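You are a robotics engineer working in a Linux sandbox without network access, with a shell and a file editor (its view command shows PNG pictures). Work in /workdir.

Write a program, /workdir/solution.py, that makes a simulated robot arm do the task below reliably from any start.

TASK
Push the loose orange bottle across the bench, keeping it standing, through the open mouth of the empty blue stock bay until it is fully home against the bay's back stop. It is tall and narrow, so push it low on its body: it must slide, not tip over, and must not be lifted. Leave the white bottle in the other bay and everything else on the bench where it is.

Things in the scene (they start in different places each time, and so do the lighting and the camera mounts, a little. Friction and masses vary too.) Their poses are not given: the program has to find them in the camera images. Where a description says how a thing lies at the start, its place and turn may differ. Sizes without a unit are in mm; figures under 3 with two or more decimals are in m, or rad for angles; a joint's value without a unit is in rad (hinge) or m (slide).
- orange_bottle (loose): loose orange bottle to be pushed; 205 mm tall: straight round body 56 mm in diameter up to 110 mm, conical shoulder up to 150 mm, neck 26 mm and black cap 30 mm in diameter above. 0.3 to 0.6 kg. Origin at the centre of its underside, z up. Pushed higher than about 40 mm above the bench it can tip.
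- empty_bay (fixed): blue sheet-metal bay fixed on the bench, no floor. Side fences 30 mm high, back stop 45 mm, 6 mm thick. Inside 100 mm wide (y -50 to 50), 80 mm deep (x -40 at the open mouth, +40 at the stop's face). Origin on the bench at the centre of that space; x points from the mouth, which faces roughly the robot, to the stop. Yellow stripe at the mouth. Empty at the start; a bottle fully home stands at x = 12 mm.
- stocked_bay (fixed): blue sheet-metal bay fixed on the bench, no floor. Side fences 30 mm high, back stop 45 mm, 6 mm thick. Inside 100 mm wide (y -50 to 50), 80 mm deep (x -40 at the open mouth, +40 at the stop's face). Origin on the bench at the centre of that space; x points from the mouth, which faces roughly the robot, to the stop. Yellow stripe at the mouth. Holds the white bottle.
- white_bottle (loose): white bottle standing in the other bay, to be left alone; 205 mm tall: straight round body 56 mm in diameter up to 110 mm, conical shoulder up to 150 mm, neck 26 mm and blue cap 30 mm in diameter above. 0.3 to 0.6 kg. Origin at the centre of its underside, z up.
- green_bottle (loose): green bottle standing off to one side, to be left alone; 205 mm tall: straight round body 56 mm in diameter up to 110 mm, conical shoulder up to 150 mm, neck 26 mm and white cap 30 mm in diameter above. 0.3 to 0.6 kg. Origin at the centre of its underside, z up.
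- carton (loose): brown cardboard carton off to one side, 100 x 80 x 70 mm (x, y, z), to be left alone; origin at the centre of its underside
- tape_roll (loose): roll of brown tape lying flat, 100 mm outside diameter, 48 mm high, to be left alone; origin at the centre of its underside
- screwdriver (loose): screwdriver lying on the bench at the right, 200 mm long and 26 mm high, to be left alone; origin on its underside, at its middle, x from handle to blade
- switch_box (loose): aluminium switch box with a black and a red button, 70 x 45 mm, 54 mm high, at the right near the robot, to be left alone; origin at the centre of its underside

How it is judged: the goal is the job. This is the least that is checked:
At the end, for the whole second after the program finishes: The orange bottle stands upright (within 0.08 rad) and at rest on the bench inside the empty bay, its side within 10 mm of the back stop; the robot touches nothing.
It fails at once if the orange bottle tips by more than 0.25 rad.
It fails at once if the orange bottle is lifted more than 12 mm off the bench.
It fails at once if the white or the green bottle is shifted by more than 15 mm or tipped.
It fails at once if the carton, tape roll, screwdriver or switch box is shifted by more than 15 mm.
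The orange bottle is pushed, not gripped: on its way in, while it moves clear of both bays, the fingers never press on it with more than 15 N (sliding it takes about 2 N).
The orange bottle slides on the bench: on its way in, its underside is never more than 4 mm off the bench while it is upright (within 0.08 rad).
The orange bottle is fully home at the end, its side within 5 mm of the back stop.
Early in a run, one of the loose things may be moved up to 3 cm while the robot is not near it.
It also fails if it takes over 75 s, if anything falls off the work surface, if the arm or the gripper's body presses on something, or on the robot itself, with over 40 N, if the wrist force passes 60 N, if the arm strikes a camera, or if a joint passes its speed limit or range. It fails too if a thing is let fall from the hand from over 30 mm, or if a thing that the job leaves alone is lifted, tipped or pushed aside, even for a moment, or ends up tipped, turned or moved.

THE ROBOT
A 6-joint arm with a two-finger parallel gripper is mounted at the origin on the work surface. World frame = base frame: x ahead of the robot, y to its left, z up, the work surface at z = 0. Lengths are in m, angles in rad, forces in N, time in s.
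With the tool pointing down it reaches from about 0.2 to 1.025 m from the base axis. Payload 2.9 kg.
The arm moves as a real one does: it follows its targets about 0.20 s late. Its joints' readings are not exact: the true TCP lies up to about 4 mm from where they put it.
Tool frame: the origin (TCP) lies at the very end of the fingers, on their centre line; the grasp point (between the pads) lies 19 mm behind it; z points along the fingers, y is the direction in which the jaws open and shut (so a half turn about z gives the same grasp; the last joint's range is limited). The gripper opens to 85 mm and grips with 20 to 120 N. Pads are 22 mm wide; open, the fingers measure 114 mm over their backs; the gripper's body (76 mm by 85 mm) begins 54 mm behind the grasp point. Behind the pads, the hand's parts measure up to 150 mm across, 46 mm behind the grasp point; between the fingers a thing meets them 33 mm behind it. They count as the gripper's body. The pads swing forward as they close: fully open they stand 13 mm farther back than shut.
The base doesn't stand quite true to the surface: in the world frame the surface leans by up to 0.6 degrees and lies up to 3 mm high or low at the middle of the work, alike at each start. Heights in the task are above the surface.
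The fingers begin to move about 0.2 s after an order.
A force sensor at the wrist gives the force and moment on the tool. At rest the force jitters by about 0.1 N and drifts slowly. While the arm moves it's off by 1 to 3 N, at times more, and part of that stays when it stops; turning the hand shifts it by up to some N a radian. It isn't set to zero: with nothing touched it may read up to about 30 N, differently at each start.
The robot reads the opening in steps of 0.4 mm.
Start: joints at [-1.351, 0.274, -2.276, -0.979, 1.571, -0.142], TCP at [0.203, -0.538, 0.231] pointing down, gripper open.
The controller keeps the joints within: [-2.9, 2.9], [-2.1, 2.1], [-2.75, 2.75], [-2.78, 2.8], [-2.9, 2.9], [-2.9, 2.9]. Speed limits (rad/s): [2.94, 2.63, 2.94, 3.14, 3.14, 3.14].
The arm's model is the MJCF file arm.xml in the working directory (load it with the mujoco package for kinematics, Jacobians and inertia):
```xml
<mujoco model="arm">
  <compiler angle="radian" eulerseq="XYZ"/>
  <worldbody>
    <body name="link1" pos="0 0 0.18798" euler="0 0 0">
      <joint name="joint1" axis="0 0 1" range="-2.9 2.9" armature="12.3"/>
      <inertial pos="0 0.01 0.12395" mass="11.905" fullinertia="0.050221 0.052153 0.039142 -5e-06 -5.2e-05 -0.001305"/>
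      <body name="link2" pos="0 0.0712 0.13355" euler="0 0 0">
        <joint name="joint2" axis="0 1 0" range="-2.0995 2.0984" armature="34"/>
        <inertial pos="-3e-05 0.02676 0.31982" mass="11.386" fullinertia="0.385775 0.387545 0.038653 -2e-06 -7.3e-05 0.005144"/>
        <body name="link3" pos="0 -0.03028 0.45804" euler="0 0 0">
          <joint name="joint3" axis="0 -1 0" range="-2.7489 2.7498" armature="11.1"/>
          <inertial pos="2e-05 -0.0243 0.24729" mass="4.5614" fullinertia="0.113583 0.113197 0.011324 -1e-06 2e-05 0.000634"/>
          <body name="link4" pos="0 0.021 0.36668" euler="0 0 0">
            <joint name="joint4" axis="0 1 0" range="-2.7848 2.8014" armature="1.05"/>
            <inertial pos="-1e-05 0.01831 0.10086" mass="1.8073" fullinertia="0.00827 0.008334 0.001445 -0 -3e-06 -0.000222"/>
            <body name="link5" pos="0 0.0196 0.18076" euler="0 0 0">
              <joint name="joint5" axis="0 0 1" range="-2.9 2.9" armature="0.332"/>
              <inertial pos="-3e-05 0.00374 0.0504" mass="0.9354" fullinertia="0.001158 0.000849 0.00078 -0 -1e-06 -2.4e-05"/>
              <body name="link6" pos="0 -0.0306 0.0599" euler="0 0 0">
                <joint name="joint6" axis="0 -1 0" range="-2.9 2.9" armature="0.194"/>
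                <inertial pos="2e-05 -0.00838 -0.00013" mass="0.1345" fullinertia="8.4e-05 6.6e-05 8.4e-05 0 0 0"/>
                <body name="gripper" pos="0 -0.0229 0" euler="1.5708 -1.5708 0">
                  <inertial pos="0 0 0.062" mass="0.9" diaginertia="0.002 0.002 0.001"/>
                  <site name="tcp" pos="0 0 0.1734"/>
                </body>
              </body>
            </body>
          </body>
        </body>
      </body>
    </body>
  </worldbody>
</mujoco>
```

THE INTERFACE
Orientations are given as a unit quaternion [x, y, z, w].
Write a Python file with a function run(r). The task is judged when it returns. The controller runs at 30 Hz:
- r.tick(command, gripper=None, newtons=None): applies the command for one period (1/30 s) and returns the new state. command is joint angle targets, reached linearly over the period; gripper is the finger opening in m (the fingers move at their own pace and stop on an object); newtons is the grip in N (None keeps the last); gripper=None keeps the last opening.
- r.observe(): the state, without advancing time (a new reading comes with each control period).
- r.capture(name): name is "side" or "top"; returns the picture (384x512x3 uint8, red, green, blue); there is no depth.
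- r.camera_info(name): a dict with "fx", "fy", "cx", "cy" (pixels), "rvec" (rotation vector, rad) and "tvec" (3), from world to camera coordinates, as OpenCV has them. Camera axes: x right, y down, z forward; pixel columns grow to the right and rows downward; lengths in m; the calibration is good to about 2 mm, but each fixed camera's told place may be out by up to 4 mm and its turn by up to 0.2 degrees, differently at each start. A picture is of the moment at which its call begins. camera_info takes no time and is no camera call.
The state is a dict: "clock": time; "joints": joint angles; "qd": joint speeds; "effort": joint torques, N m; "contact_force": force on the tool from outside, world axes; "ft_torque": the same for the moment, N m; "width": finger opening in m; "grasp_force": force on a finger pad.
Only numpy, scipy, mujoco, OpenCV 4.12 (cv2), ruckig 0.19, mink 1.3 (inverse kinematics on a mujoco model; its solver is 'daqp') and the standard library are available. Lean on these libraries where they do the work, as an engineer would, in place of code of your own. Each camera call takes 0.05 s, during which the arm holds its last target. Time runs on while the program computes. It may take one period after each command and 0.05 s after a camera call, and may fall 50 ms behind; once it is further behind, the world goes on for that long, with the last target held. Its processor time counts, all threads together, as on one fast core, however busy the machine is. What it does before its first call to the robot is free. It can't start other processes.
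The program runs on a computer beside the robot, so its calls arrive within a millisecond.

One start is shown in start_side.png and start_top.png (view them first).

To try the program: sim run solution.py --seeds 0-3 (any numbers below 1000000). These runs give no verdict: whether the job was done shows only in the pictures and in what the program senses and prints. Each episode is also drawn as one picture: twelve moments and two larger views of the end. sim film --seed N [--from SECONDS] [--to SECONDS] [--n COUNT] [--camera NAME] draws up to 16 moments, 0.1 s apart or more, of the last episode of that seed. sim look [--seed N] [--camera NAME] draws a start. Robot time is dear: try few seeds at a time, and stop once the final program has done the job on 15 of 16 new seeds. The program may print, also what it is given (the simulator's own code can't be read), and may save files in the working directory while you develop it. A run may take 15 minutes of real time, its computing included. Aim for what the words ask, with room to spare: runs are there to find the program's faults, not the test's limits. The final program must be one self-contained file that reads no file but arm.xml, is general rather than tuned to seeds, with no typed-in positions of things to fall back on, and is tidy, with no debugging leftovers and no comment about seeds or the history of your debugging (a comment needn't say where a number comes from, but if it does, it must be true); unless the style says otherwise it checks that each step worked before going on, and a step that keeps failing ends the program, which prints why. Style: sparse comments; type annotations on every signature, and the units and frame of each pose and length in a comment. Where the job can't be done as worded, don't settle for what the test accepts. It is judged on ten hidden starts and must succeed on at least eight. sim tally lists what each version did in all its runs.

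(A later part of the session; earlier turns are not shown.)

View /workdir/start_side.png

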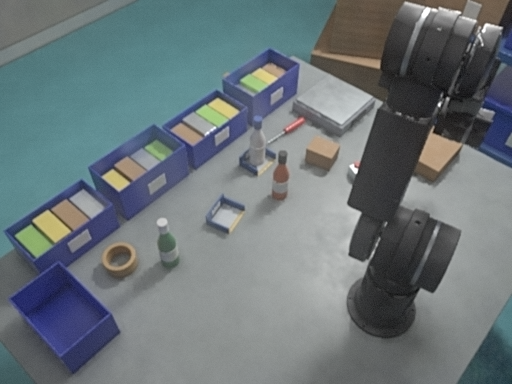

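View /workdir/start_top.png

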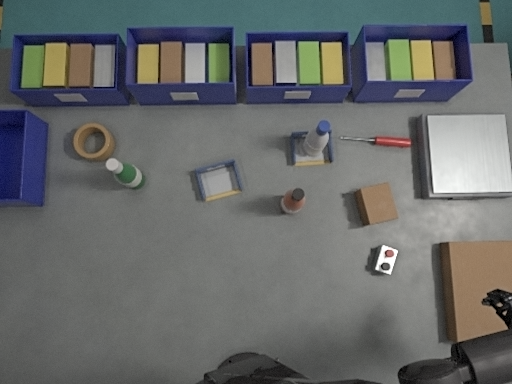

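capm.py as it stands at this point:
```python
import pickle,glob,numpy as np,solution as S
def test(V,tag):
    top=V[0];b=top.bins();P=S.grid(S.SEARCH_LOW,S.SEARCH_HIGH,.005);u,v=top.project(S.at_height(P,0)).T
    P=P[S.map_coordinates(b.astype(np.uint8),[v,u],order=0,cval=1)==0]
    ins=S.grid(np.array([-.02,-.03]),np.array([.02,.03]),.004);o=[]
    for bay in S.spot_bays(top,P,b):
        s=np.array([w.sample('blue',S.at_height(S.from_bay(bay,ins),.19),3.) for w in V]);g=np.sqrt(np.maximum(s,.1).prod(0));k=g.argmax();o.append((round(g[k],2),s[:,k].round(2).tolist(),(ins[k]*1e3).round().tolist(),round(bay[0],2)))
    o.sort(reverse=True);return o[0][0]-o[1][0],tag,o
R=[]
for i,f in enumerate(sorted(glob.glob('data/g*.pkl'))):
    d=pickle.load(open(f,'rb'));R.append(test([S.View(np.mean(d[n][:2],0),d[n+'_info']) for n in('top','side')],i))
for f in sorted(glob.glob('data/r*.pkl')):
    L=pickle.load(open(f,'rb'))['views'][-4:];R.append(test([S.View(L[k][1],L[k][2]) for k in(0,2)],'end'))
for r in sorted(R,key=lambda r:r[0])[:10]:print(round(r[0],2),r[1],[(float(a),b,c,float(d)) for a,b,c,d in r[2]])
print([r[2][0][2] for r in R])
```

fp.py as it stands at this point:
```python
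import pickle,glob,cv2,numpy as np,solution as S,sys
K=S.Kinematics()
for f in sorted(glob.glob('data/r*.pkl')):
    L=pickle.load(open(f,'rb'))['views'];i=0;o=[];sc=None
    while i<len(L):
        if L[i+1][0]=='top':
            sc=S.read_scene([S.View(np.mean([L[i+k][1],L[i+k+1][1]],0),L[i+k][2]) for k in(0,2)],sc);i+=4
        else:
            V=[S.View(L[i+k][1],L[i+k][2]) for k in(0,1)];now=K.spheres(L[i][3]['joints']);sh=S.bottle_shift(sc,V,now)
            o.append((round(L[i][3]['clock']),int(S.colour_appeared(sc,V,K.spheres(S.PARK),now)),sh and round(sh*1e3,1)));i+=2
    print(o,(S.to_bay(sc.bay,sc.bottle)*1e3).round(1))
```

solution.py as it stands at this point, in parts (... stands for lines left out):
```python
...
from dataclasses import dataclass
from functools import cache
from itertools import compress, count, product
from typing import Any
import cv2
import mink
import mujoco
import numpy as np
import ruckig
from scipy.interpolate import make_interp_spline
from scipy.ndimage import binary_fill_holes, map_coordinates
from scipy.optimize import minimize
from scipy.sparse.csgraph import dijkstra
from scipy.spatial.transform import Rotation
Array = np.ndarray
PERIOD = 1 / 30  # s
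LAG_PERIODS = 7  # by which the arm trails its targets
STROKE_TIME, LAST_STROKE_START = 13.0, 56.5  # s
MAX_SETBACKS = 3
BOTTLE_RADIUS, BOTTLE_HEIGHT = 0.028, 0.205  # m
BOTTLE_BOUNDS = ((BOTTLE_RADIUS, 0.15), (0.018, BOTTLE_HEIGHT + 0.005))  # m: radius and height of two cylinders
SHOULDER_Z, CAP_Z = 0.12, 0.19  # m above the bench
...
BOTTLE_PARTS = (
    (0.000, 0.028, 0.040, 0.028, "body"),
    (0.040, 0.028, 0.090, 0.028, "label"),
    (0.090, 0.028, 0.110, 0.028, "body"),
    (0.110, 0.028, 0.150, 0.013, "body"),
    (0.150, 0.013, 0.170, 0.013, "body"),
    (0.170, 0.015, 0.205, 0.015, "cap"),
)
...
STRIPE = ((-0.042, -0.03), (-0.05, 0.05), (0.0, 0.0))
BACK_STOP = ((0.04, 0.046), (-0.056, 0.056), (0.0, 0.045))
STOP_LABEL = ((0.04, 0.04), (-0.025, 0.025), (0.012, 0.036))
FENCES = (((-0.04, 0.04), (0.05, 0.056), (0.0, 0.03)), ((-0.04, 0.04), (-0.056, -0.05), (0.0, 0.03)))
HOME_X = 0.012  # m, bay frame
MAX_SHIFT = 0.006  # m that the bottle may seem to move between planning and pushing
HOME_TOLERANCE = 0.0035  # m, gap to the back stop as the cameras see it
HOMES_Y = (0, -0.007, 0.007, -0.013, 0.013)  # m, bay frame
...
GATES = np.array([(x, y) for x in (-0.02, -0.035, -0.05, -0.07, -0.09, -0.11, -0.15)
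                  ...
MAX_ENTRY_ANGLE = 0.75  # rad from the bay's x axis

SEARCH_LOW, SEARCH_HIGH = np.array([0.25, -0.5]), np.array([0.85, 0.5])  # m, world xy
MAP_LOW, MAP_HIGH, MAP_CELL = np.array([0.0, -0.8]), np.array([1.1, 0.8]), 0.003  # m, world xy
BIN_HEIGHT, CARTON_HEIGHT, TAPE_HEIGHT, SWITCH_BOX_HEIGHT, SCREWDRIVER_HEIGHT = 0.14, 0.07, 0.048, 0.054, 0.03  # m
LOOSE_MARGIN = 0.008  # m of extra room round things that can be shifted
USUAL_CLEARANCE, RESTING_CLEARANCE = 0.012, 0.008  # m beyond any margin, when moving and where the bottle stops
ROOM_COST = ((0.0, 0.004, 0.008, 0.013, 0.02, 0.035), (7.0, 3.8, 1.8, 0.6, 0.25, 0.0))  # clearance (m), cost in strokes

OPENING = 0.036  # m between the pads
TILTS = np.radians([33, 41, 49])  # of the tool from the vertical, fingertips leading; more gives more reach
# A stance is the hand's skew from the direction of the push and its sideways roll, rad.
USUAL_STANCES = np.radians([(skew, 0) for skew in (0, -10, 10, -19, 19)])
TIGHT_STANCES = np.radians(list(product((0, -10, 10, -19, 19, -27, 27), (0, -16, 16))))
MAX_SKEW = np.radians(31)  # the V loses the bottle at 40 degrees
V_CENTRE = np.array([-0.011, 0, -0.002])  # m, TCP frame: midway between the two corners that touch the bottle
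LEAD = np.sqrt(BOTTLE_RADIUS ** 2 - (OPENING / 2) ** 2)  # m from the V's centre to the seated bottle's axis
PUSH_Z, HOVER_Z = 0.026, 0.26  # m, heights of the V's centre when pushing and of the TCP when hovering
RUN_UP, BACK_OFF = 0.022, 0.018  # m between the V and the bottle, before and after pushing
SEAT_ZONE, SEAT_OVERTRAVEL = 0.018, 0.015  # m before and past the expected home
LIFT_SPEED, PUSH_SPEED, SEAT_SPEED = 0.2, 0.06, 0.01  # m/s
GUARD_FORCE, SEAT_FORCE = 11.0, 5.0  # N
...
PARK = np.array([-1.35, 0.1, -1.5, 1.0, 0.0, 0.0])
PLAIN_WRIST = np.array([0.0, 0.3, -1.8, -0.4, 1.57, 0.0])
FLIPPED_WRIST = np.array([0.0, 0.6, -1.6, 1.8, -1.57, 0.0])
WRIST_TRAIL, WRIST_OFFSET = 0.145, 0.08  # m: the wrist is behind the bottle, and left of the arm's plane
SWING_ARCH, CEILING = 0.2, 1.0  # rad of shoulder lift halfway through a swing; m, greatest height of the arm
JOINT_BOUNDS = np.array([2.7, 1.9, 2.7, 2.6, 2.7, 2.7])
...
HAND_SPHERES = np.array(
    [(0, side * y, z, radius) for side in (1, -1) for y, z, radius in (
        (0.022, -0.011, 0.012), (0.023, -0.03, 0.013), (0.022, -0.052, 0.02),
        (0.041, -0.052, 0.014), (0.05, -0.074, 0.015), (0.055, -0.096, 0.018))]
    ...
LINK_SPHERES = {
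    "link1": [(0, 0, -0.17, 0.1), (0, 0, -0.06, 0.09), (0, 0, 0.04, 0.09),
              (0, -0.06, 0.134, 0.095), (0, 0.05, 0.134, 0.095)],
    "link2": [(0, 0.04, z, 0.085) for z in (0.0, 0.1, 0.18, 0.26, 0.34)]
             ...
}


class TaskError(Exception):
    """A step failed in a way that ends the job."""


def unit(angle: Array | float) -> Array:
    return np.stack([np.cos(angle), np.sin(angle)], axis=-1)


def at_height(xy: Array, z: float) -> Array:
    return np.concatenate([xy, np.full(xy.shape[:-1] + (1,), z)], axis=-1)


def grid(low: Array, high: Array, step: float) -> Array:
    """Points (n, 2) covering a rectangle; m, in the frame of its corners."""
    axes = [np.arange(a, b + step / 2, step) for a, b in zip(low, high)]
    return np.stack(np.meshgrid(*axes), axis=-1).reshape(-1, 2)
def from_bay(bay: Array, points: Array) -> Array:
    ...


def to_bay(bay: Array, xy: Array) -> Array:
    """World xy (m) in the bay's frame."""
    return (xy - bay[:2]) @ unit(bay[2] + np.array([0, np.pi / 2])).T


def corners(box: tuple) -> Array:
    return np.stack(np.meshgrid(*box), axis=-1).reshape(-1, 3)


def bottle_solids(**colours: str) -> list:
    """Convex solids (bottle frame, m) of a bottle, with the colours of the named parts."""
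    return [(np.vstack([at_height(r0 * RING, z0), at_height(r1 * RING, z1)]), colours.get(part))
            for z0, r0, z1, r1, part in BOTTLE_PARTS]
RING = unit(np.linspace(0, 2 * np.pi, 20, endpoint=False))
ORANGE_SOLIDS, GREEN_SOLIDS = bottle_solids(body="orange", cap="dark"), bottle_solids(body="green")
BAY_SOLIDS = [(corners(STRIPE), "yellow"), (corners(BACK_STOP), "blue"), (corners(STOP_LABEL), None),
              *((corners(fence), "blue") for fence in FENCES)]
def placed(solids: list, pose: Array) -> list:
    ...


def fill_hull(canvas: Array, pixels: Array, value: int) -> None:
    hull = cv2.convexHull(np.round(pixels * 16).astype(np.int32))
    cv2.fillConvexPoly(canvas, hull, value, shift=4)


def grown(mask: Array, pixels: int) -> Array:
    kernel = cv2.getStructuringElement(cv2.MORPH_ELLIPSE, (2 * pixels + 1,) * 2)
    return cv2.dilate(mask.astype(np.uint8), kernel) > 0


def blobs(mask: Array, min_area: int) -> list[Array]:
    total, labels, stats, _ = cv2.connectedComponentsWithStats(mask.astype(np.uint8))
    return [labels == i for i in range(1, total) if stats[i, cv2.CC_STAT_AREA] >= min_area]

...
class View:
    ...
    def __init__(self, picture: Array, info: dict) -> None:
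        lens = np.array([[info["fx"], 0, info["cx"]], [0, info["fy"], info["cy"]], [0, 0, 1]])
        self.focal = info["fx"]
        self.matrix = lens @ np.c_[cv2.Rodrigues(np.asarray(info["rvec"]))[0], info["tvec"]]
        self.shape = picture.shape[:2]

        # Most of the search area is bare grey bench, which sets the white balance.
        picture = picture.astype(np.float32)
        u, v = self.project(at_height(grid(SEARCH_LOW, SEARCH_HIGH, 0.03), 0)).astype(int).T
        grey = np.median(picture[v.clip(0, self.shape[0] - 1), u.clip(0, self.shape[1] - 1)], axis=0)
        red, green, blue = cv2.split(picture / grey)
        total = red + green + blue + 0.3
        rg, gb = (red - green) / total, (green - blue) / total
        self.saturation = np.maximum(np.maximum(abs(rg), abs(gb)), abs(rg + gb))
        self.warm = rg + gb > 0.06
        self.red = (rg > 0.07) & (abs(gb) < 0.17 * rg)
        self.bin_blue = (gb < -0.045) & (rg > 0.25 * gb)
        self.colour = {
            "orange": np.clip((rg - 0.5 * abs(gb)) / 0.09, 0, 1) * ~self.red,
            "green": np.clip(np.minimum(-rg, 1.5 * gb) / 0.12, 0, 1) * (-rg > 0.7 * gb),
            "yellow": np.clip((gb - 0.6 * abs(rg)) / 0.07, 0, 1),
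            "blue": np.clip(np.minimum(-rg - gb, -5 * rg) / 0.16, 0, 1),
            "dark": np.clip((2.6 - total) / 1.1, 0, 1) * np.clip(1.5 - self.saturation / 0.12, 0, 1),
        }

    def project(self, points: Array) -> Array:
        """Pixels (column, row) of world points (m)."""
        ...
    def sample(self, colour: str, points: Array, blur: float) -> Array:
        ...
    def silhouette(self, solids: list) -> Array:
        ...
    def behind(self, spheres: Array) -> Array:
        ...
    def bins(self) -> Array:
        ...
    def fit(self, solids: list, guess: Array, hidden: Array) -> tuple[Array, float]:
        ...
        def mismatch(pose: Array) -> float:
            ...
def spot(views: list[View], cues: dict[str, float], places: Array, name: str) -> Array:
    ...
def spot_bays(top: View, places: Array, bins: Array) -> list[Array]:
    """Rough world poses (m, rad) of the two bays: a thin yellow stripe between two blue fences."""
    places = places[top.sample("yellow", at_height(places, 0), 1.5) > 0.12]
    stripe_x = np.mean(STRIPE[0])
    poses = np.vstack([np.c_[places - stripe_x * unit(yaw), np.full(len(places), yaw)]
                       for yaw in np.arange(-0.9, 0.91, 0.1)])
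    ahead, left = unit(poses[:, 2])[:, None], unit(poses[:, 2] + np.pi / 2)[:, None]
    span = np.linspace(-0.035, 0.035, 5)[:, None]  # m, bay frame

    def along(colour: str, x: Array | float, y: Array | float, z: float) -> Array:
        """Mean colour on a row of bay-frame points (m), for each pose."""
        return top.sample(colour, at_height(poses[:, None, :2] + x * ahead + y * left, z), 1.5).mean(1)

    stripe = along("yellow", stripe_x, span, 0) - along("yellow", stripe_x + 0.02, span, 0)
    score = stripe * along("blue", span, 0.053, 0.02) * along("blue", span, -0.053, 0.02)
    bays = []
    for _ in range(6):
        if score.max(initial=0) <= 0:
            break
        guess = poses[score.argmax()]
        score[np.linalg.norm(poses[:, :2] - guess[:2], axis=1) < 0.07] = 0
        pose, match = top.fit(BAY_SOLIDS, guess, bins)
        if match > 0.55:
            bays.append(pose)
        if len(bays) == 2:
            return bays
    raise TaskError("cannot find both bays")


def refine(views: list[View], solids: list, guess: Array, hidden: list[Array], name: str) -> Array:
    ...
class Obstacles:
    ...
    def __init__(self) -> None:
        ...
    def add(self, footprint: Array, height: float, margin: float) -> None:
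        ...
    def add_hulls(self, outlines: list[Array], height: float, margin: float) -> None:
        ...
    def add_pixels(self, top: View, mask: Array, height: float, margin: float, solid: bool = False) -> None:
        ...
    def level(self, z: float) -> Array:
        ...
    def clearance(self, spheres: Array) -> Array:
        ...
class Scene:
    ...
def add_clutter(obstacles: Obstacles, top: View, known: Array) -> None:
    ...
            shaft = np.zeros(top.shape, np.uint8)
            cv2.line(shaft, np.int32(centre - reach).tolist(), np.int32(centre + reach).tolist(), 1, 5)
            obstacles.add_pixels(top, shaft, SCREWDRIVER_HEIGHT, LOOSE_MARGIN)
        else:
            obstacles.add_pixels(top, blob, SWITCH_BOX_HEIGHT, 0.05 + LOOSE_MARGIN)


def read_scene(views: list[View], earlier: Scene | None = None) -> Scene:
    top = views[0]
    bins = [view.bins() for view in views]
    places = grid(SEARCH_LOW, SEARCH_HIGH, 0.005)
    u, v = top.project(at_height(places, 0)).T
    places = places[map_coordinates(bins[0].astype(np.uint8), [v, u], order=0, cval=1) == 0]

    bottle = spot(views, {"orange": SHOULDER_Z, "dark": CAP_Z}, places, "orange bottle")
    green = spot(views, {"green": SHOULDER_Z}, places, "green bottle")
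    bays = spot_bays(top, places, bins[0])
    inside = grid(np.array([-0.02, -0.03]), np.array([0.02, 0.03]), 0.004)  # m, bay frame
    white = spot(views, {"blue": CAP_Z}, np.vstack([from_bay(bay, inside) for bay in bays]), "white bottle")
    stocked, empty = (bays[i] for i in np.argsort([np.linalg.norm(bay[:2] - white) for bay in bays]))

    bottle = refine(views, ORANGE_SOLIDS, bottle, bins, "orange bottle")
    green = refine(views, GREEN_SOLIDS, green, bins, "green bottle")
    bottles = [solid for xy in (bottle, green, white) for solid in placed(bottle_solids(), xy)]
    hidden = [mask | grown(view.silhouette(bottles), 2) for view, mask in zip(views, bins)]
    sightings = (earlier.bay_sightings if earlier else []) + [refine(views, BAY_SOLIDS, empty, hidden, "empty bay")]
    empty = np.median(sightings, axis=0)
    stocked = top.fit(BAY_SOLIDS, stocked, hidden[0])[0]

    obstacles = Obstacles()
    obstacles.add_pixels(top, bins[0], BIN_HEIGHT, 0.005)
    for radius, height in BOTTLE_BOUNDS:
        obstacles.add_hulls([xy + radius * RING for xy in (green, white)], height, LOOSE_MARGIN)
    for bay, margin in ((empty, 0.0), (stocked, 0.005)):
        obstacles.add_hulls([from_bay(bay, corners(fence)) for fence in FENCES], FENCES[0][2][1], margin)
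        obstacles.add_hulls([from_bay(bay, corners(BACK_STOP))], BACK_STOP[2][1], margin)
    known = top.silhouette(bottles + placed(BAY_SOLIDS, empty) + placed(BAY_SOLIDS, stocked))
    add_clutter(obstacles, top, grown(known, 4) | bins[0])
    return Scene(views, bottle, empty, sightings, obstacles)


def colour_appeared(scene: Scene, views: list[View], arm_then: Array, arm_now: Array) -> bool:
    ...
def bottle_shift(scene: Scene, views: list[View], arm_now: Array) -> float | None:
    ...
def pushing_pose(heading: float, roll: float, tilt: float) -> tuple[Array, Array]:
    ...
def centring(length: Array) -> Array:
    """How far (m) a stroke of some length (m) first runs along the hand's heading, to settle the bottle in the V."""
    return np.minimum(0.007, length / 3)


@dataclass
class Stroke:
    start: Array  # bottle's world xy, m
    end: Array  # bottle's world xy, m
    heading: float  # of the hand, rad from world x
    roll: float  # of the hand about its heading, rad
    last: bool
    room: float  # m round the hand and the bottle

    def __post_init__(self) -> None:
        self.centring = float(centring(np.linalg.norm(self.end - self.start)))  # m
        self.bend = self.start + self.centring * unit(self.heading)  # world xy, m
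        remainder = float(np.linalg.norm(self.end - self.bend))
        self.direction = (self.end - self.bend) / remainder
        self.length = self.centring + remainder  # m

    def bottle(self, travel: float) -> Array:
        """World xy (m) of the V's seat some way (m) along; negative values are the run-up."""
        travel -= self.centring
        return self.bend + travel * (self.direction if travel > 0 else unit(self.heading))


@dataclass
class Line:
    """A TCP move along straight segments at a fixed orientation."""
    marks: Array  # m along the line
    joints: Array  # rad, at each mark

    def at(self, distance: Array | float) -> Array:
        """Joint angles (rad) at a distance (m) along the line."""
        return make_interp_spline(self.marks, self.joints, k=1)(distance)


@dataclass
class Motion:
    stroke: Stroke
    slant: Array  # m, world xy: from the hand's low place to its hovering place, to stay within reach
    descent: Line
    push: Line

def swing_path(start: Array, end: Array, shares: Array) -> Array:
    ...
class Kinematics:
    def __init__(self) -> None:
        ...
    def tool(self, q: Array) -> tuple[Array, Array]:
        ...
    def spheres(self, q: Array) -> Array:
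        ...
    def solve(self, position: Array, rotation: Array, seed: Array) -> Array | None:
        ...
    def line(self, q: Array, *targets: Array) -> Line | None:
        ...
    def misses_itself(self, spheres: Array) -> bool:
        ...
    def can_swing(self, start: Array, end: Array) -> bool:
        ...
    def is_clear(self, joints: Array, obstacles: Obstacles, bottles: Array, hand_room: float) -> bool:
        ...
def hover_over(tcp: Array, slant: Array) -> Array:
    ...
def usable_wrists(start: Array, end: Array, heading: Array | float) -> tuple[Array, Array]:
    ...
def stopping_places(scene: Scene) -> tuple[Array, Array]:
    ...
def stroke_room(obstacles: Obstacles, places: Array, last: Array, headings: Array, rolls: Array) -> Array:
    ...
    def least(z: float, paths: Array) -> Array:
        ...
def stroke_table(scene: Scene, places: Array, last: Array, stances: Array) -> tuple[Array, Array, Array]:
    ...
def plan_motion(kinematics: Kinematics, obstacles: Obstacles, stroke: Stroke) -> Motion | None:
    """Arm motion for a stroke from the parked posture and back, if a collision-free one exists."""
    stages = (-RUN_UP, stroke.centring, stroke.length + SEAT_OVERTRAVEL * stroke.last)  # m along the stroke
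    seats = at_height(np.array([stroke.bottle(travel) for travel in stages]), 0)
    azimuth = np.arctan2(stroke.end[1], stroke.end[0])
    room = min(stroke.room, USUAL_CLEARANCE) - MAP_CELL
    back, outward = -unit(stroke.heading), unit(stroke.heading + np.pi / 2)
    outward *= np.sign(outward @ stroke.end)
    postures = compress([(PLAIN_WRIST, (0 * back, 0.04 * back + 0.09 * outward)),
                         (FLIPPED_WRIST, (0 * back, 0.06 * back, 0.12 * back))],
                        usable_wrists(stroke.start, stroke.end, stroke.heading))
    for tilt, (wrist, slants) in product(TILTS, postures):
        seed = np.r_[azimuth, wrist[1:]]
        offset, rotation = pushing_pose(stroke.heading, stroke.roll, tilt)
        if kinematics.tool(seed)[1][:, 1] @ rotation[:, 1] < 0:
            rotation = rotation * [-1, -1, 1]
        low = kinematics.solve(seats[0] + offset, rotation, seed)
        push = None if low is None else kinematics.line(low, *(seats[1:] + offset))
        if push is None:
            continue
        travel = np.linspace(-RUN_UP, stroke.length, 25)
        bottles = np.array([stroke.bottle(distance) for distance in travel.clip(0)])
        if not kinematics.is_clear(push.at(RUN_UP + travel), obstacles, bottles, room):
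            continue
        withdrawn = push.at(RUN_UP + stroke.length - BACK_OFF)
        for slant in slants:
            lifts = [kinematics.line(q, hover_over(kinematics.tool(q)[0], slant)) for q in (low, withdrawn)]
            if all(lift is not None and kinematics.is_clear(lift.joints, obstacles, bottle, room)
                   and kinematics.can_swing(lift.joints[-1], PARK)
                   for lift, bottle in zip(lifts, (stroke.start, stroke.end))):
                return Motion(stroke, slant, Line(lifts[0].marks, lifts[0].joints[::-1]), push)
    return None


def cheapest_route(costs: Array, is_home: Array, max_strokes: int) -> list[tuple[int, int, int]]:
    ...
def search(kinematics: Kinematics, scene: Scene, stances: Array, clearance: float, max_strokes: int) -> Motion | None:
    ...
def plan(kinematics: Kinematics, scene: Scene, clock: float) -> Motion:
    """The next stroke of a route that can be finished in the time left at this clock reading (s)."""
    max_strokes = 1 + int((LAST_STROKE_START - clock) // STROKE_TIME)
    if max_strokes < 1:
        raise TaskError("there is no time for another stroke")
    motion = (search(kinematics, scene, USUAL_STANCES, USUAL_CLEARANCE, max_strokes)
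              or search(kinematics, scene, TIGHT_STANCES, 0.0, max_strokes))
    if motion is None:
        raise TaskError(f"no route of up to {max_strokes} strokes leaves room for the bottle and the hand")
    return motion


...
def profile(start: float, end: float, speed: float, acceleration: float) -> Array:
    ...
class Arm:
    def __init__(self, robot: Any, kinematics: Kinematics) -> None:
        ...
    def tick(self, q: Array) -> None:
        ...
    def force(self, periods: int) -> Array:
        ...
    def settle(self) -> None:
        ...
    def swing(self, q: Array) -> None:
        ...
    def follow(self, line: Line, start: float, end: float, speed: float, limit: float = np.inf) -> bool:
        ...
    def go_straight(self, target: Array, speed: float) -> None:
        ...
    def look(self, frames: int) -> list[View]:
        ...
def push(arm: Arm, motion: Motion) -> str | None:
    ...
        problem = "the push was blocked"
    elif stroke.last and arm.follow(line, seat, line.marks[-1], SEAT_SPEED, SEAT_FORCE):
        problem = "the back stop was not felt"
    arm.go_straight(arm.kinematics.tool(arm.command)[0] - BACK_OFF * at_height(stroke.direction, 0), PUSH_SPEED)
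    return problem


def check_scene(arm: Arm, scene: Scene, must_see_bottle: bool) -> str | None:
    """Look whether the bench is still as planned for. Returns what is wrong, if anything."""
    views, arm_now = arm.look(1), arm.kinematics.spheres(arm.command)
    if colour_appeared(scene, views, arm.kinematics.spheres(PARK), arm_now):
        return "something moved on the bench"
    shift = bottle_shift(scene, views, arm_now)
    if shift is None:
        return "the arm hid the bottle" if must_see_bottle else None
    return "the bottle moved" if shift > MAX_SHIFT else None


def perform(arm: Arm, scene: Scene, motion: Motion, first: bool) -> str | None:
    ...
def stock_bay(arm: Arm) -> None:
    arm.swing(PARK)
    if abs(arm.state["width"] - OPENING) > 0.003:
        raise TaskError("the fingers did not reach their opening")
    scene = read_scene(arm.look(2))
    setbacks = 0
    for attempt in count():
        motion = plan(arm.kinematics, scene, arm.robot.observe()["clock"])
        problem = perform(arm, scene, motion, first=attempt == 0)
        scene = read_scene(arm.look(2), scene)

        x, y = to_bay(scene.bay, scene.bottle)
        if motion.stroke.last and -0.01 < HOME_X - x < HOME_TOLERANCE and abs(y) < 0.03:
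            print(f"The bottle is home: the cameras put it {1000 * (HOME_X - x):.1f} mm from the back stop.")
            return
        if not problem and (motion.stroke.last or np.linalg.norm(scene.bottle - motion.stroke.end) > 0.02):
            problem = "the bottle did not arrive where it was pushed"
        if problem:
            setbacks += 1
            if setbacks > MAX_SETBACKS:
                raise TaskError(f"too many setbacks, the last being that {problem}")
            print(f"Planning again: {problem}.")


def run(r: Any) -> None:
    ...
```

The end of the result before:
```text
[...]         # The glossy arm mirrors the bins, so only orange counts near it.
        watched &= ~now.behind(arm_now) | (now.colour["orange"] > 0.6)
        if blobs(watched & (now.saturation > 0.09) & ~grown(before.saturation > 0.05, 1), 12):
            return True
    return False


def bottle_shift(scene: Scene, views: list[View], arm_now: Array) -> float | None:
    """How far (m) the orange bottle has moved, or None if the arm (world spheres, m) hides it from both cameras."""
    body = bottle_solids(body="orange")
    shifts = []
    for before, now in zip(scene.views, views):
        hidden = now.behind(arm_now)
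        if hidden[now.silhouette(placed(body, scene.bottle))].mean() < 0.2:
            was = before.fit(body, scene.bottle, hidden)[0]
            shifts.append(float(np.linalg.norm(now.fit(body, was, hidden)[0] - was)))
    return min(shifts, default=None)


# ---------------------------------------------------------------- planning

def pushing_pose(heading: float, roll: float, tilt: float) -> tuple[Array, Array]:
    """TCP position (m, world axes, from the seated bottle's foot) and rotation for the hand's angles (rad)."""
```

```bash
cd /workdir; cat > capm.py <<'E'
import pickle,glob,numpy as np,cv2,solution as S
ins=S.grid(np.array([-.008,-.024]),np.array([.02,.024]),.004)
def test(V):
    top=V[0];b=top.bins();P=S.grid(S.SEARCH_LOW,S.SEARCH_HIGH,.005);u,v=top.project(S.at_height(P,0)).T
    P=P[S.map_coordinates(b.astype(np.uint8),[v,u],order=0,cval=1)==0];bays=S.spot_bays(top,P,b);out=[]
    for w in V:
        w.colour['hue']=w.colour['blue']*~w.bin_blue; w.colour['grey']=np.clip(1.2-w.saturation/.12,0,1).astype(np.float32)
    for cues in({'blue':.19},{'hue':.19},{'blue':.19,'grey':.11},{'hue':.19,'grey':.11}):
        o=[]
        for bay in bays:
            s=np.array([w.sample(c,S.at_height(S.from_bay(bay,ins),z),3.) for w in V for c,z in cues.items()]);o.append((np.maximum(s,.1).prod(0)**(1/len(s))).max())
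        out.append(o)
    out=np.array(out);return out[:,np.argsort(-out[0])]
R=[]
for f in sorted(glob.glob('data/g*.pkl')):
    d=pickle.load(open(f,'rb'));R.append(test([S.View(np.mean(d[n][:2],0),d[n+'_info']) for n in('top','side')]))
for f in sorted(glob.glob('data/r*.pkl')):
    L=pickle.load(open(f,'rb'))['views'][-4:];R.append(test([S.View(L[k][1],L[k][2]) for k in(0,2)]))
R=np.array(R)
for k in range(4):print(np.sort(R[:,k,0])[:4].round(2),np.sort(R[:,k,1])[-4:].round(2),(R[:,k,0]-R[:,k,1]).min().round(2))
E
python capm.py
```

```text
[0.53 0.53 0.58 0.59] [0.57 0.63 0.63 0.67] 0.2
[0.16 0.19 0.19 0.27] [0.25 0.26 0.29 0.34] -0.18
[0.69 0.7  0.74 0.74] [0.7  0.72 0.77 0.79] 0.1
[0.39 0.39 0.43 0.49] [0.49 0.49 0.53 0.55] -0.16
```

```bash
cd /workdir; cat > capm.py <<'E'
import pickle,glob,numpy as np,cv2,solution as S
ins=S.grid(np.array([-.008,-.024]),np.array([.02,.024]),.004)
def test(V):
    top=V[0];b=top.bins();P=S.grid(S.SEARCH_LOW,S.SEARCH_HIGH,.005);u,v=top.project(S.at_height(P,0)).T
    P=P[S.map_coordinates(b.astype(np.uint8),[v,u],order=0,cval=1)==0];bays=S.spot_bays(top,P,b);out=[]
    def sc(w,c,bay,bl=3.):return w.sample(c,S.at_height(S.from_bay(bay,ins),.19),bl)
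    B=cv2.morphologyEx(b.astype(np.uint8),cv2.MORPH_OPEN,np.ones((3,25)))>0
    walls=top.silhouette([s for bay in bays for s in S.placed(S.BAY_SOLIDS,bay)[1:]])
    top.colour['un']=top.colour['blue']*~(S.grown(walls,1)|B)
    k=cv2.getStructuringElement(cv2.MORPH_ELLIPSE,(9,9))
    top.colour['op']=cv2.morphologyEx(top.colour['blue'],cv2.MORPH_OPEN,k)
    top.colour['opb']=top.colour['op']*~B
    out=[[np.sqrt(sc(top,'blue',y)*sc(V[1],'blue',y)).max() for y in bays]]+[[sc(top,c,y).max() for y in bays] for c in('un','op','opb')]
    out=np.array(out);return out[:,np.argsort(-out[0])]
R=[]
for f in sorted(glob.glob('data/g*.pkl')):
    d=pickle.load(open(f,'rb'));R.append(test([S.View(np.mean(d[n][:2],0),d[n+'_info']) for n in('top','side')]))
for f in sorted(glob.glob('data/r*.pkl')):
    L=pickle.load(open(f,'rb'))['views'][-4:];R.append(test([S.View(L[k][1],L[k][2]) for k in(0,2)]))
R=np.array(R)
for k in range(4):print(np.sort(R[:,k,0])[:4].round(2),np.sort(R[:,k,1])[-4:].round(2),(R[:,k,0]-R[:,k,1]).min().round(2))
E
python capm.py
```

```text
[0.53 0.53 0.58 0.59] [0.57 0.63 0.63 0.67] 0.2
[0.24 0.28 0.31 0.31] [0.11 0.11 0.14 0.14] 0.15
[0.59 0.61 0.66 0.68] [0.36 0.37 0.38 0.41] 0.4
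[0.59 0.61 0.66 0.68] [0.36 0.37 0.38 0.41] 0.34
```

```bash
cd /workdir; python - <<'E'
s=open('solution.py').read()
def rep(a,b):
    global s
    assert s.count(a)==1,(a,s.count(a)); s=s.replace(a,b)
rep('''            "dark": np.clip((2.6 - total) / 1.1, 0, 1) * np.clip(1.5 - self.saturation / 0.12, 0, 1),
        }
''','''            "dark": np.clip((2.6 - total) / 1.1, 0, 1) * np.clip(1.5 - self.saturation / 0.12, 0, 1),
        }
        # A blue cap is wider than this disc; the bays' walls are not.
        self.colour["wide blue"] = cv2.morphologyEx(self.colour["blue"], cv2.MORPH_OPEN, disc(4))
''')
rep('''def grown(mask: Array, pixels: int) -> Array:
    kernel = cv2.getStructuringElement(cv2.MORPH_ELLIPSE, (2 * pixels + 1,) * 2)
    return cv2.dilate(mask.astype(np.uint8), kernel) > 0
''','''def disc(pixels: int) -> Array:
    return cv2.getStructuringElement(cv2.MORPH_ELLIPSE, (2 * pixels + 1,) * 2)


def grown(mask: Array, pixels: int) -> Array:
    return cv2.dilate(mask.astype(np.uint8), disc(pixels)) > 0
''')
rep('''    inside = grid(np.array([-0.02, -0.03]), np.array([0.02, 0.03]), 0.004)  # m, bay frame
    white = spot(views, {"blue": CAP_Z}, np.vstack([from_bay(bay, inside) for bay in bays]), "white bottle")
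    stocked, empty = (bays[i] for i in np.argsort([np.linalg.norm(bay[:2] - white) for bay in bays]))
''','''    inside = grid(np.array([-0.012, -0.024]), np.array([0.02, 0.024]), 0.004)  # m, bay frame
    if earlier:
        order = [np.linalg.norm(bay[:2] - earlier.bay[:2]) for bay in bays]
    else:
        order = [top.sample("wide blue", at_height(from_bay(bay, inside), CAP_Z), 3.0).max() for bay in bays]
        if np.ptp(order) < 0.12:
            raise TaskError("cannot tell which bay holds the white bottle")
    empty, stocked = (bays[i] for i in np.argsort(order))
    white = spot(views, {"blue": CAP_Z}, from_bay(stocked, inside), "white bottle")
''')
rep('"""Rough world poses (m, rad) of the two bays','"""World poses (m, rad) of the two bays')
rep('''def check_scene(''','''def survey(arm: Arm, earlier: Scene | None) -> Scene:
    """Read the bench with the arm parked, trying once more with cleaner pictures if need be."""
    try:
        return read_scene(arm.look(2), earlier)
    except TaskError:
        return read_scene(arm.look(5), earlier)


def check_scene(''')
rep('scene = read_scene(arm.look(2))','scene = survey(arm, None)')
rep('        scene = read_scene(arm.look(2), scene)','        scene = survey(arm, scene)')
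rep('earlier: Scene | None = None) -> Scene:\n    top','earlier: Scene | None = None) -> Scene:\n    """Locate everything on the bench; an earlier scene steadies the fixed bay\'s pose."""\n    top')
rep('''ROOM_COST = ((0.0, 0.004, 0.008, 0.013, 0.02, 0.035), (7.0, 3.8, 1.8, 0.6, 0.25, 0.0))  # clearance (m), cost in strokes''',
'''LEAST_CLEARANCE = -0.002  # m: with no other way, the hand may use a little of a margin or brush a fence
# Clearance (m), and what it costs in strokes.
ROOM_COST = ((LEAST_CLEARANCE, 0.004, 0.008, 0.013, 0.02, 0.035), (9.0, 3.8, 1.8, 0.6, 0.25, 0.0))''')
rep('TIGHT_STANCES, 0.0,','TIGHT_STANCES, LEAST_CLEARANCE,')
rep('''def unit(angle: Array | float) -> Array:
''','''def unit(angle: Array | float) -> Array:
    """Unit xy vectors at angles (rad) from the x axis."""
''')
rep('''def at_height(xy: Array, z: float) -> Array:
''','''def at_height(xy: Array, z: float) -> Array:
    """Points with one more coordinate (m, same frame): a height, or a sphere's radius."""
''')
rep('''def corners(box: tuple) -> Array:
''','''def corners(box: tuple) -> Array:
    """Corners of a box given by its x, y and z ranges (m, same frame)."""
''')
rep('''    descent: Line
    push: Line
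''','''    descent: Line  # from the hovering place down to the start of the run-up
    push: Line
''')
rep('''    stages = (-RUN_UP''','''    stages = (-RUN_UP''')
rep('''    postures = compress(''','''    # Each wrist comes with the slants (world xy, m) that may keep its lifts within reach.
    postures = compress(''')
rep('''        if kinematics.tool(seed)[1][:, 1] @ rotation[:, 1] < 0:
            rotation = rotation * [-1, -1, 1]''','''        if kinematics.tool(seed)[1][:, 1] @ rotation[:, 1] < 0:
            rotation = rotation * [-1, -1, 1]  # the same hand, half a turn round''')
rep('''        x, y = to_bay(scene.bay, scene.bottle)
        if motion''','''        x, y = to_bay(scene.bay, scene.bottle)  # m, bay frame
        if motion''')
rep('''            print(f"The bottle is home: the cameras put it {1000 * (HOME_X - x):.1f} mm from the back stop.")''','''            felt = "not confirmed by touch" if problem else "felt"
            print(f"The bottle is home: back stop {felt}, gap seen as {1000 * (HOME_X - x):.1f} mm.")''')
open('solution.py','w').write(s)
E
sed -n 472,640p solution.py; awk 'length>120' solution.py; python tplan.py | awk '{print $1, NF, $NF, ($0 ~ /FAIL/ ? "FAIL":"")}' | tr '\n' ';'; python fp.py | tail -12
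```

```bash
cd /workdir; cat solution.py hook.py > dev.py; sim run dev.py --seeds 13-15 | grep -v -e drawn -e shift
```

```text


def centring(length: Array) -> Array:
    """How far (m) a stroke of some length (m) first runs along the hand's heading, to settle the bottle in the V."""
    return np.minimum(0.007, length / 3)


@dataclass
class Stroke:
    start: Array  # bottle's world xy, m
    end: Array  # bottle's world xy, m
    heading: float  # of the hand, rad from world x
    roll: float  # of the hand about its heading, rad
    last: bool
    room: float  # m round the hand and the bottle

    def __post_init__(self) -> None:
        self.centring = float(centring(np.linalg.norm(self.end - self.start)))  # m
        self.bend = self.start + self.centring * unit(self.heading)  # world xy, m
        remainder = float(np.linalg.norm(self.end - self.bend))
        self.direction = (self.end - self.bend) / remainder
        self.length = self.centring + remainder  # m

    def bottle(self, travel: float) -> Array:
        """World xy (m) of the V's seat some way (m) along; negative values are the run-up."""
        travel -= self.centring
        return self.bend + travel * (self.direction if travel > 0 else unit(self.heading))


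@dataclass
class Line:
    """A TCP move along straight segments at a fixed orientation."""
    marks: Array  # m along the line
    joints: Array  # rad, at each mark

    def at(self, distance: Array | float) -> Array:
        """Joint angles (rad) at a distance (m) along the line."""
        return make_interp_spline(self.marks, self.joints, k=1)(distance)


@dataclass
class Motion:
    stroke: Stroke
    slant: Array  # m, world xy: from the hand's low place to its hovering place, to stay within reach
    descent: Line  # from the hovering place down to the start of the run-up
    push: Line


def swing_path(start: Array, end: Array, shares: Array) -> Array:
    """Postures (rad) at shares of the way between two others, arched upward by the shoulder."""
    path = start + shares[:, None] * (end - start)
    path[:, 1] -= SWING_ARCH * np.sin(np.pi * shares)
    return path


class Kinematics:
    def __init__(self) -> None:
        model = mujoco.MjModel.from_xml_path("arm.xml")
        self.data = mujoco.MjData(model)
        self.model = model
        self.configuration = mink.Configuration(model)
        self.task = mink.FrameTask("tcp", "site", position_cost=1.0, orientation_cost=0.3, lm_damping=0.05)
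        self.limits = [mink.ConfigurationLimit(model)]
        self.link = np.array([model.body(name).id for name, rows in LINK_SPHERES.items() for _ in rows])
        self.local = np.vstack(list(LINK_SPHERES.values()))
        self.owner = np.r_[self.link, np.full(len(HAND_SPHERES), model.body("gripper").id)]
        self.hand = self.owner == model.body("gripper").id
        self.outer_links = (self.owner >= model.body("link3").id) & ~self.hand
        self.may_meet = self.owner[:, None] - self.owner >= 2
        self.may_meet[:, self.owner == model.body("link4").id] = False

    def tool(self, q: Array) -> tuple[Array, Array]:
        """World TCP position (m) and rotation at joint angles (rad)."""
        self.data.qpos[:] = q
        mujoco.mj_kinematics(self.model, self.data)
        return self.data.site_xpos[0].copy(), self.data.site_xmat[0].reshape(3, 3).copy()

    def spheres(self, q: Array) -> Array:
        """The arm's bounding spheres (world centre and radius, m) at joint angles (rad)."""
        position, rotation = self.tool(q)
        links = self.data.xpos[self.link] + np.einsum(
            "nij,nj->ni", self.data.xmat[self.link].reshape(-1, 3, 3), self.local[:, :3])
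        hand = position + HAND_SPHERES[:, :3] @ rotation.T
        return np.c_[np.vstack([links, hand]), np.r_[self.local[:, 3], HAND_SPHERES[:, 3]]]

    def solve(self, position: Array, rotation: Array, seed: Array) -> Array | None:
        """Joint angles (rad) near a seed for a world TCP pose (m), if there are any."""
        self.configuration.update(seed)
        self.task.set_target(mink.SE3.from_rotation_and_translation(mink.SO3.from_matrix(rotation), position))
        for _ in range(25):
            step = mink.solve_ik(self.configuration, [self.task], 1.0, "daqp", 1e-6, limits=self.limits)
            self.configuration.integrate_inplace(step / max(1.0, abs(step).max() / 0.4), 1.0)
            if np.linalg.norm(self.task.compute_error(self.configuration)) < 1e-4:
                q = self.configuration.q
                return q if (abs(q) < JOINT_BOUNDS).all() and q[2] < -0.4 and q[4] * seed[4] > 0 else None
        return None

    def line(self, q: Array, *targets: Array) -> Line | None:
        """The move from joint angles (rad) straight through world TCP positions (m), if within reach."""
        origin, rotation = self.tool(q)
        marks, joints = [0.0], [q]
        for target in targets:
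            length = np.linalg.norm(target - origin)
            steps = 1 + int(length / 0.025)
            for point in np.linspace(origin, target, steps + 1)[1:]:
                marks.append(marks[-1] + length / steps)
                joints.append(self.solve(point, rotation, joints[-1]))
                if joints[-1] is None:
                    return None
            origin = target
        return Line(np.array(marks), np.array(joints))

    def misses_itself(self, spheres: Array) -> bool:
        """Whether the links keep apart in every posture, given as bounding spheres (world, m)."""
        a, b = (spheres[:, index] for index in np.nonzero(self.may_meet))
        return bool((np.linalg.norm((a - b)[..., :3], axis=-1) - (a + b)[..., 3]).min() > USUAL_CLEARANCE)

    def can_swing(self, start: Array, end: Array) -> bool:
        """Whether the joint-space move between two postures (rad) stays between the bottles and the cameras."""
        spheres = np.array([self.spheres(q) for q in swing_path(start, end, np.linspace(0, 1, 30))])
        undersides = (spheres[..., 2] - spheres[..., 3])[:, self.outer_links | self.hand]
        top = (spheres[..., 2] + spheres[..., 3]).max()
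        return undersides.min() > BOTTLE_HEIGHT + 0.03 and top < CEILING and self.misses_itself(spheres)

    def is_clear(self, joints: Array, obstacles: Obstacles, bottles: Array, hand_room: float) -> bool:
        """Whether postures (rad) miss the bench, the arm itself, the bottle (world xy, m) and the obstacles.

        The hand must stay hand_room (m) from the obstacles.
        """
        spheres = np.array([self.spheres(q) for q in joints])
        centres, radii = spheres[..., :3], spheres[..., 3]
        beside = np.linalg.norm(centres[..., :2] - bottles.reshape(-1, 1, 2), axis=-1)
        bottle = np.min([np.hypot((beside - radius).clip(0), (centres[..., 2] - height).clip(0))
                         for radius, height in BOTTLE_BOUNDS], axis=0) - radii
        room = obstacles.clearance(spheres)
        links = np.min([room, bottle, centres[..., 2] - radii - 0.02], axis=0)[:, self.outer_links]
        return bool(self.misses_itself(spheres) and links.min() > USUAL_CLEARANCE
                    and room[:, self.hand].min() > hand_room and bottle[:, self.hand & (radii[0] > 0.03)].min() > 0)


def hover_over(tcp: Array, slant: Array) -> Array:
    """World position (m) above a world TCP position (m), offset by slant (world xy, m)."""
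    return at_height(tcp[:2] + slant, HOVER_Z)


def usable_wrists(start: Array, end: Array, heading: Array | float) -> tuple[Array, Array]:
    """Rough test whether the plain and the flipped wrist suit a stroke (world xy, m) at a hand heading (rad)."""
    plain = flipped = True
    for share in np.linspace(0, 1, 4):
        wrist = start + share * (end - start) - WRIST_TRAIL * unit(heading)
        radius = np.linalg.norm(wrist, axis=-1)
        outward = np.cos(heading - np.arctan2(wrist[..., 1], wrist[..., 0]) + WRIST_OFFSET / radius)
        plain = plain & (radius > 0.42) & (outward < 0.65)
        flipped = flipped & (radius > 0.22) & (outward > 0.35)
    return plain, flipped


def stopping_places(scene: Scene) -> tuple[Array, Array]:
    """World xy points (m) between which the bottle may be pushed, its own first, and which of them are homes."""
    bottle, gates = scene.bottle, from_bay(scene.bay, GATES)
    low = np.maximum(np.minimum(bottle, gates.min(0)) - 0.12, SEARCH_LOW)
    high = np.minimum(np.maximum(bottle, gates.max(0)) + (0.03, 0.09), SEARCH_HIGH)
    step = np.sqrt(np.prod(high - low) / 150)
    vias = np.vstack([grid(low, high, step), bottle + 0.03 * RING, gates])
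    vias = vias[scene.obstacles.clearance(at_height(at_height(vias, 0), BOTTLE_RADIUS)) > RESTING_CLEARANCE]
    straight_on = np.clip(to_bay(scene.bay, bottle)[1], -0.022, 0.022)
    homes = from_bay(scene.bay, np.array([(HOME_X, y) for y in (*HOMES_Y, straight_on)]))
    places = np.vstack([bottle, vias, homes])
    return places, np.arange(len(places)) > len(vias)
0: 19 c14] ;1: 19 c13] ;2: 19 c16] ;3: 19 c3] ;4: 19 c14] ;5: 19 c14] ;6: 19 c12] ;7: 10 c14] ;8: 19 c13] ;9: 19 c15] ;10: 19 c14] ;11: 10 c13] ;12: 28 c15] ;13: 28 c-5] ;14: 19 c15] ;15: 19 c15] ;16: 28 c13] ;17: 19 c13] ;18: 19 c14] ;19: 19 c15] ;20: 19 c16] ;21: 19 c14] ;22: 19 c16] ;23: 19 c15] ;24: 28 c16] ;25: 10 c13] ;26: 19 c14] ;27: 19 c16] ;28: 19 c13] ;29: 19 c7] ;30: 19 c13] ;31: 10 c14] ;32: 19 c6] ;33: 19 c7] ;34: 19 c16] ;35: 28 c11] ;36: 19 c14] ;37: 19 c14] ;[(6, 1, 25.6), (12, 0, 0.2), (14, 0, 0.2)] [13.4  3.2]
[(6, 1, 17.1), (11, 0, 1.0), (14, 0, 1.1), (25, 0, 0.5), (27, 0, None)] [13.1  1.3]
[(6, 1, 20.6), (13, 0, 0.7), (15, 0, 0.3)] [11.5  5.7]
[(6, 1, None), (11, 0, 0.4), (13, 0, None), (24, 0, 0.0), (26, 0, 1.6)] [13.7 -7.8]
[(6, 1, 17.2), (12, 0, 0.6), (14, 0, None), (26, 0, 0.0), (28, 0, None)] [ 12.7 -15.5]
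[(6, 1, 17.1), (12, 0, 0.0), (14, 0, None), (22, 0, 0.0), (24, 0, 0.4), (38, 0, 0.0), (40, 0, 0.0), (50, 0, 0.3), (52, 0, 0.5)] [12.1 11.7]
[(5, 1, 15.8), (10, 0, 0.6), (12, 0, 0.0)] [12.9  1.8]
[(5, 1, 22.4), (11, 0, 0.0), (13, 0, None), (24, 0, 0.0), (26, 0, 0.0)] [14. -5.]
[(5, 1, 17.2), (11, 0, 0.0), (13, 0, 0.0), (24, 0, 0.5), (26, 0, None)] [12.4  0.5]
[(5, 1, 15.5), (10, 0, 1.2), (12, 0, None), (25, 0, 0.6), (27, 0, 0.9)] [12.7 -3.5]
[(5, 1, 21.1), (11, 0, 0.0), (13, 0, None), (24, 0, 1.9), (26, 0, 1.9)] [12.4 -0.1]
[(5, 1, 20.5), (10, 0, 0.0), (12, 0, 0.6), (24, 0, 0.0), (27, 0, None), (40, 0, 0.0), (42, 0, 0.2)] [11.1 -0.3]
```

```text
seed 13: ran (39.68 s, 2.61 s of it while the program computed)
  peaks (forces smoothed over 0.04 s; joint_speed as a share of its limit): {'wrist_N': 12.14, 'joint_speed': 0.61}
  printed:
     scene bottle [0.3978 0.1758] bay [ 0.5413 -0.0862 -0.14  ] rel [-178.6  239.4] seen-seat 
    t3.2 stroke [0.398 0.176]->[0.424 0.099] h-71 dir-71 tilt33 roll0 room27 last=False q[ 0.62  0.93 -2.57 -1.75  1.02  1.9 ]
     scene bottle [0.3923 0.1492] bay [ 0.5411 -0.086  -0.1384] rel [-179.9  212.4] seen-seat 
    Planning again: something moved on the bench.
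    t8.8 stroke [0.392 0.149]->[ 0.452 -0.074] h-85 dir-75 tilt33 roll0 room23 last=False q[ 0.54  0.82 -2.53 -1.5   1.06  2.1 ]
      t11.1 v0.2 ok=True peak 1.2 med [ 0.  -0.2  0. ] w 36.1 g 0.0 past-end -252.4
      t13.3 v0.06 ok=True peak 3.5 med [-0.5  1.6  1.4] w 36.1 g 0.9 past-end 0.1
     scene bottle [ 0.4518 -0.0716] bay [ 0.5413 -0.0862 -0.1368] rel [-90.7   2.2] seen-seat [-0.   2.2]
    t24.2 stroke [ 0.452 -0.072]->[ 0.553 -0.088] h-9 dir-9 tilt33 roll0 room16 last=True q[-0.45  0.73 -1.93  1.49 -1.73 -0.25]
      t26.2 v0.2 ok=True peak 1.7 med [ 0.1 -0.1  0.4] w 36.1 g 0.0 past-end -124.5
      t28.3 v0.06 ok=True peak 2.2 med [-1.1  0.2  0.2] w 36.1 g 0.6 past-end -18.6
      t30.7 v0.01 ok=False peak 6.0 med [ 0.1  0.3 -0.2] w 36.1 g 3.3 past-end 2.7
     scene bottle [ 0.5539 -0.0863] bay [ 0.5413 -0.086  -0.1384] rel [12.4  1.5] seen-seat [-2.  2.]
    The bottle is home: back stop felt, gap seen as -0.4 mm.
seed 14: ran (57.67 s, 4.2 s of it while the program computed)
  peaks (forces smoothed over 0.04 s; joint_speed as a share of its limit): {'wrist_N': 13.72, 'joint_speed': 0.57}
  printed:
     scene bottle [0.5921 0.0401] bay [ 0.5724 -0.2097  0.231 ] rel [ 76.3 238.7] seen-seat 
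    t3.0 stroke [0.592 0.04 ]->[0.57  0.105] h99 dir110 tilt33 roll0 room21 last=False q[-0.34  0.8  -2.15 -1.08  2.07 -2.15]
     scene bottle [0.6141 0.0346] bay [ 0.5724 -0.2097  0.231 ] rel [ 96.5 228.2] seen-seat 
    Planning again: something moved on the bench.
    t9.8 stroke [0.614 0.035]->[0.577 0.119] h86 dir116 tilt33 roll0 room13 last=False q[-0.36  0.86 -2.2  -1.3   2.12 -1.92]
      t12.0 v0.2 ok=True peak 1.4 med [ 0.1 -0.1  0.1] w 36.1 g 0.0 past-end -111.4
      t14.1 v0.06 ok=True peak 4.1 med [ 0.2 -1.8  1.8] w 36.1 g 0.8 past-end -0.3
     scene bottle [0.5746 0.1197] bay [ 0.5724 -0.2097  0.231 ] rel [ 77.5 320.1] seen-seat [-2.8  0.6]
    t22.7 stroke [0.575 0.12 ]->[ 0.426 -0.244] h-112 dir-112 tilt33 roll0 room19 last=False q[ 0.3   0.81 -1.94 -0.78  1.14  2.34]
      t25.1 v0.2 ok=True peak 1.4 med [-0.1 -0.2  0.1] w 36.1 g 0.0 past-end -414.3
      t27.3 v0.06 ok=True peak 4.6 med [0.5 2.  2.7] w 36.1 g 1.0 past-end -0.3
     scene bottle [ 0.4254 -0.2413] bay [ 0.5724 -0.2097  0.231 ] rel [-150.3    2.9] seen-seat [-1.   2.4]
    t40.7 stroke [ 0.425 -0.241]->[ 0.584 -0.207] h12 dir12 tilt33 roll0 room15 last=True q[-1.05  1.03 -1.5   1.99 -2.12 -1.21]
      t42.9 v0.2 ok=True peak 1.8 med [-0.3  0.3  0.2] w 36.1 g 0.0 past-end -184.5
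      t45.0 v0.06 ok=True peak 2.7 med [-1.1 -0.8 -0.8] w 36.1 g 0.8 past-end -18.5
      t48.4 v0.01 ok=False peak 6.7 med [-0.3  0.4  0.7] w 36.1 g 3.0 past-end 3.9
     scene bottle [ 0.5847 -0.2058] bay [ 0.5724 -0.2097  0.231 ] rel [12.8  1. ] seen-seat [-3.3  0.6]
    The bottle is home: back stop felt, gap seen as -0.8 mm.
seed 15: ran (5.29 s, 1.66 s of it while the program computed)
  peaks (forces smoothed over 0.04 s; joint_speed as a share of its limit): {'wrist_N': 1.02, 'joint_speed': 0.57}
  printed:
     scene bottle [ 0.4862 -0.0976] bay [ 0.6276  0.2681 -0.2793] rel [ -35.2 -390.5] seen-seat 
    Stopped: no route of up to 5 strokes leaves room for the bottle and the hand.
3 run
```

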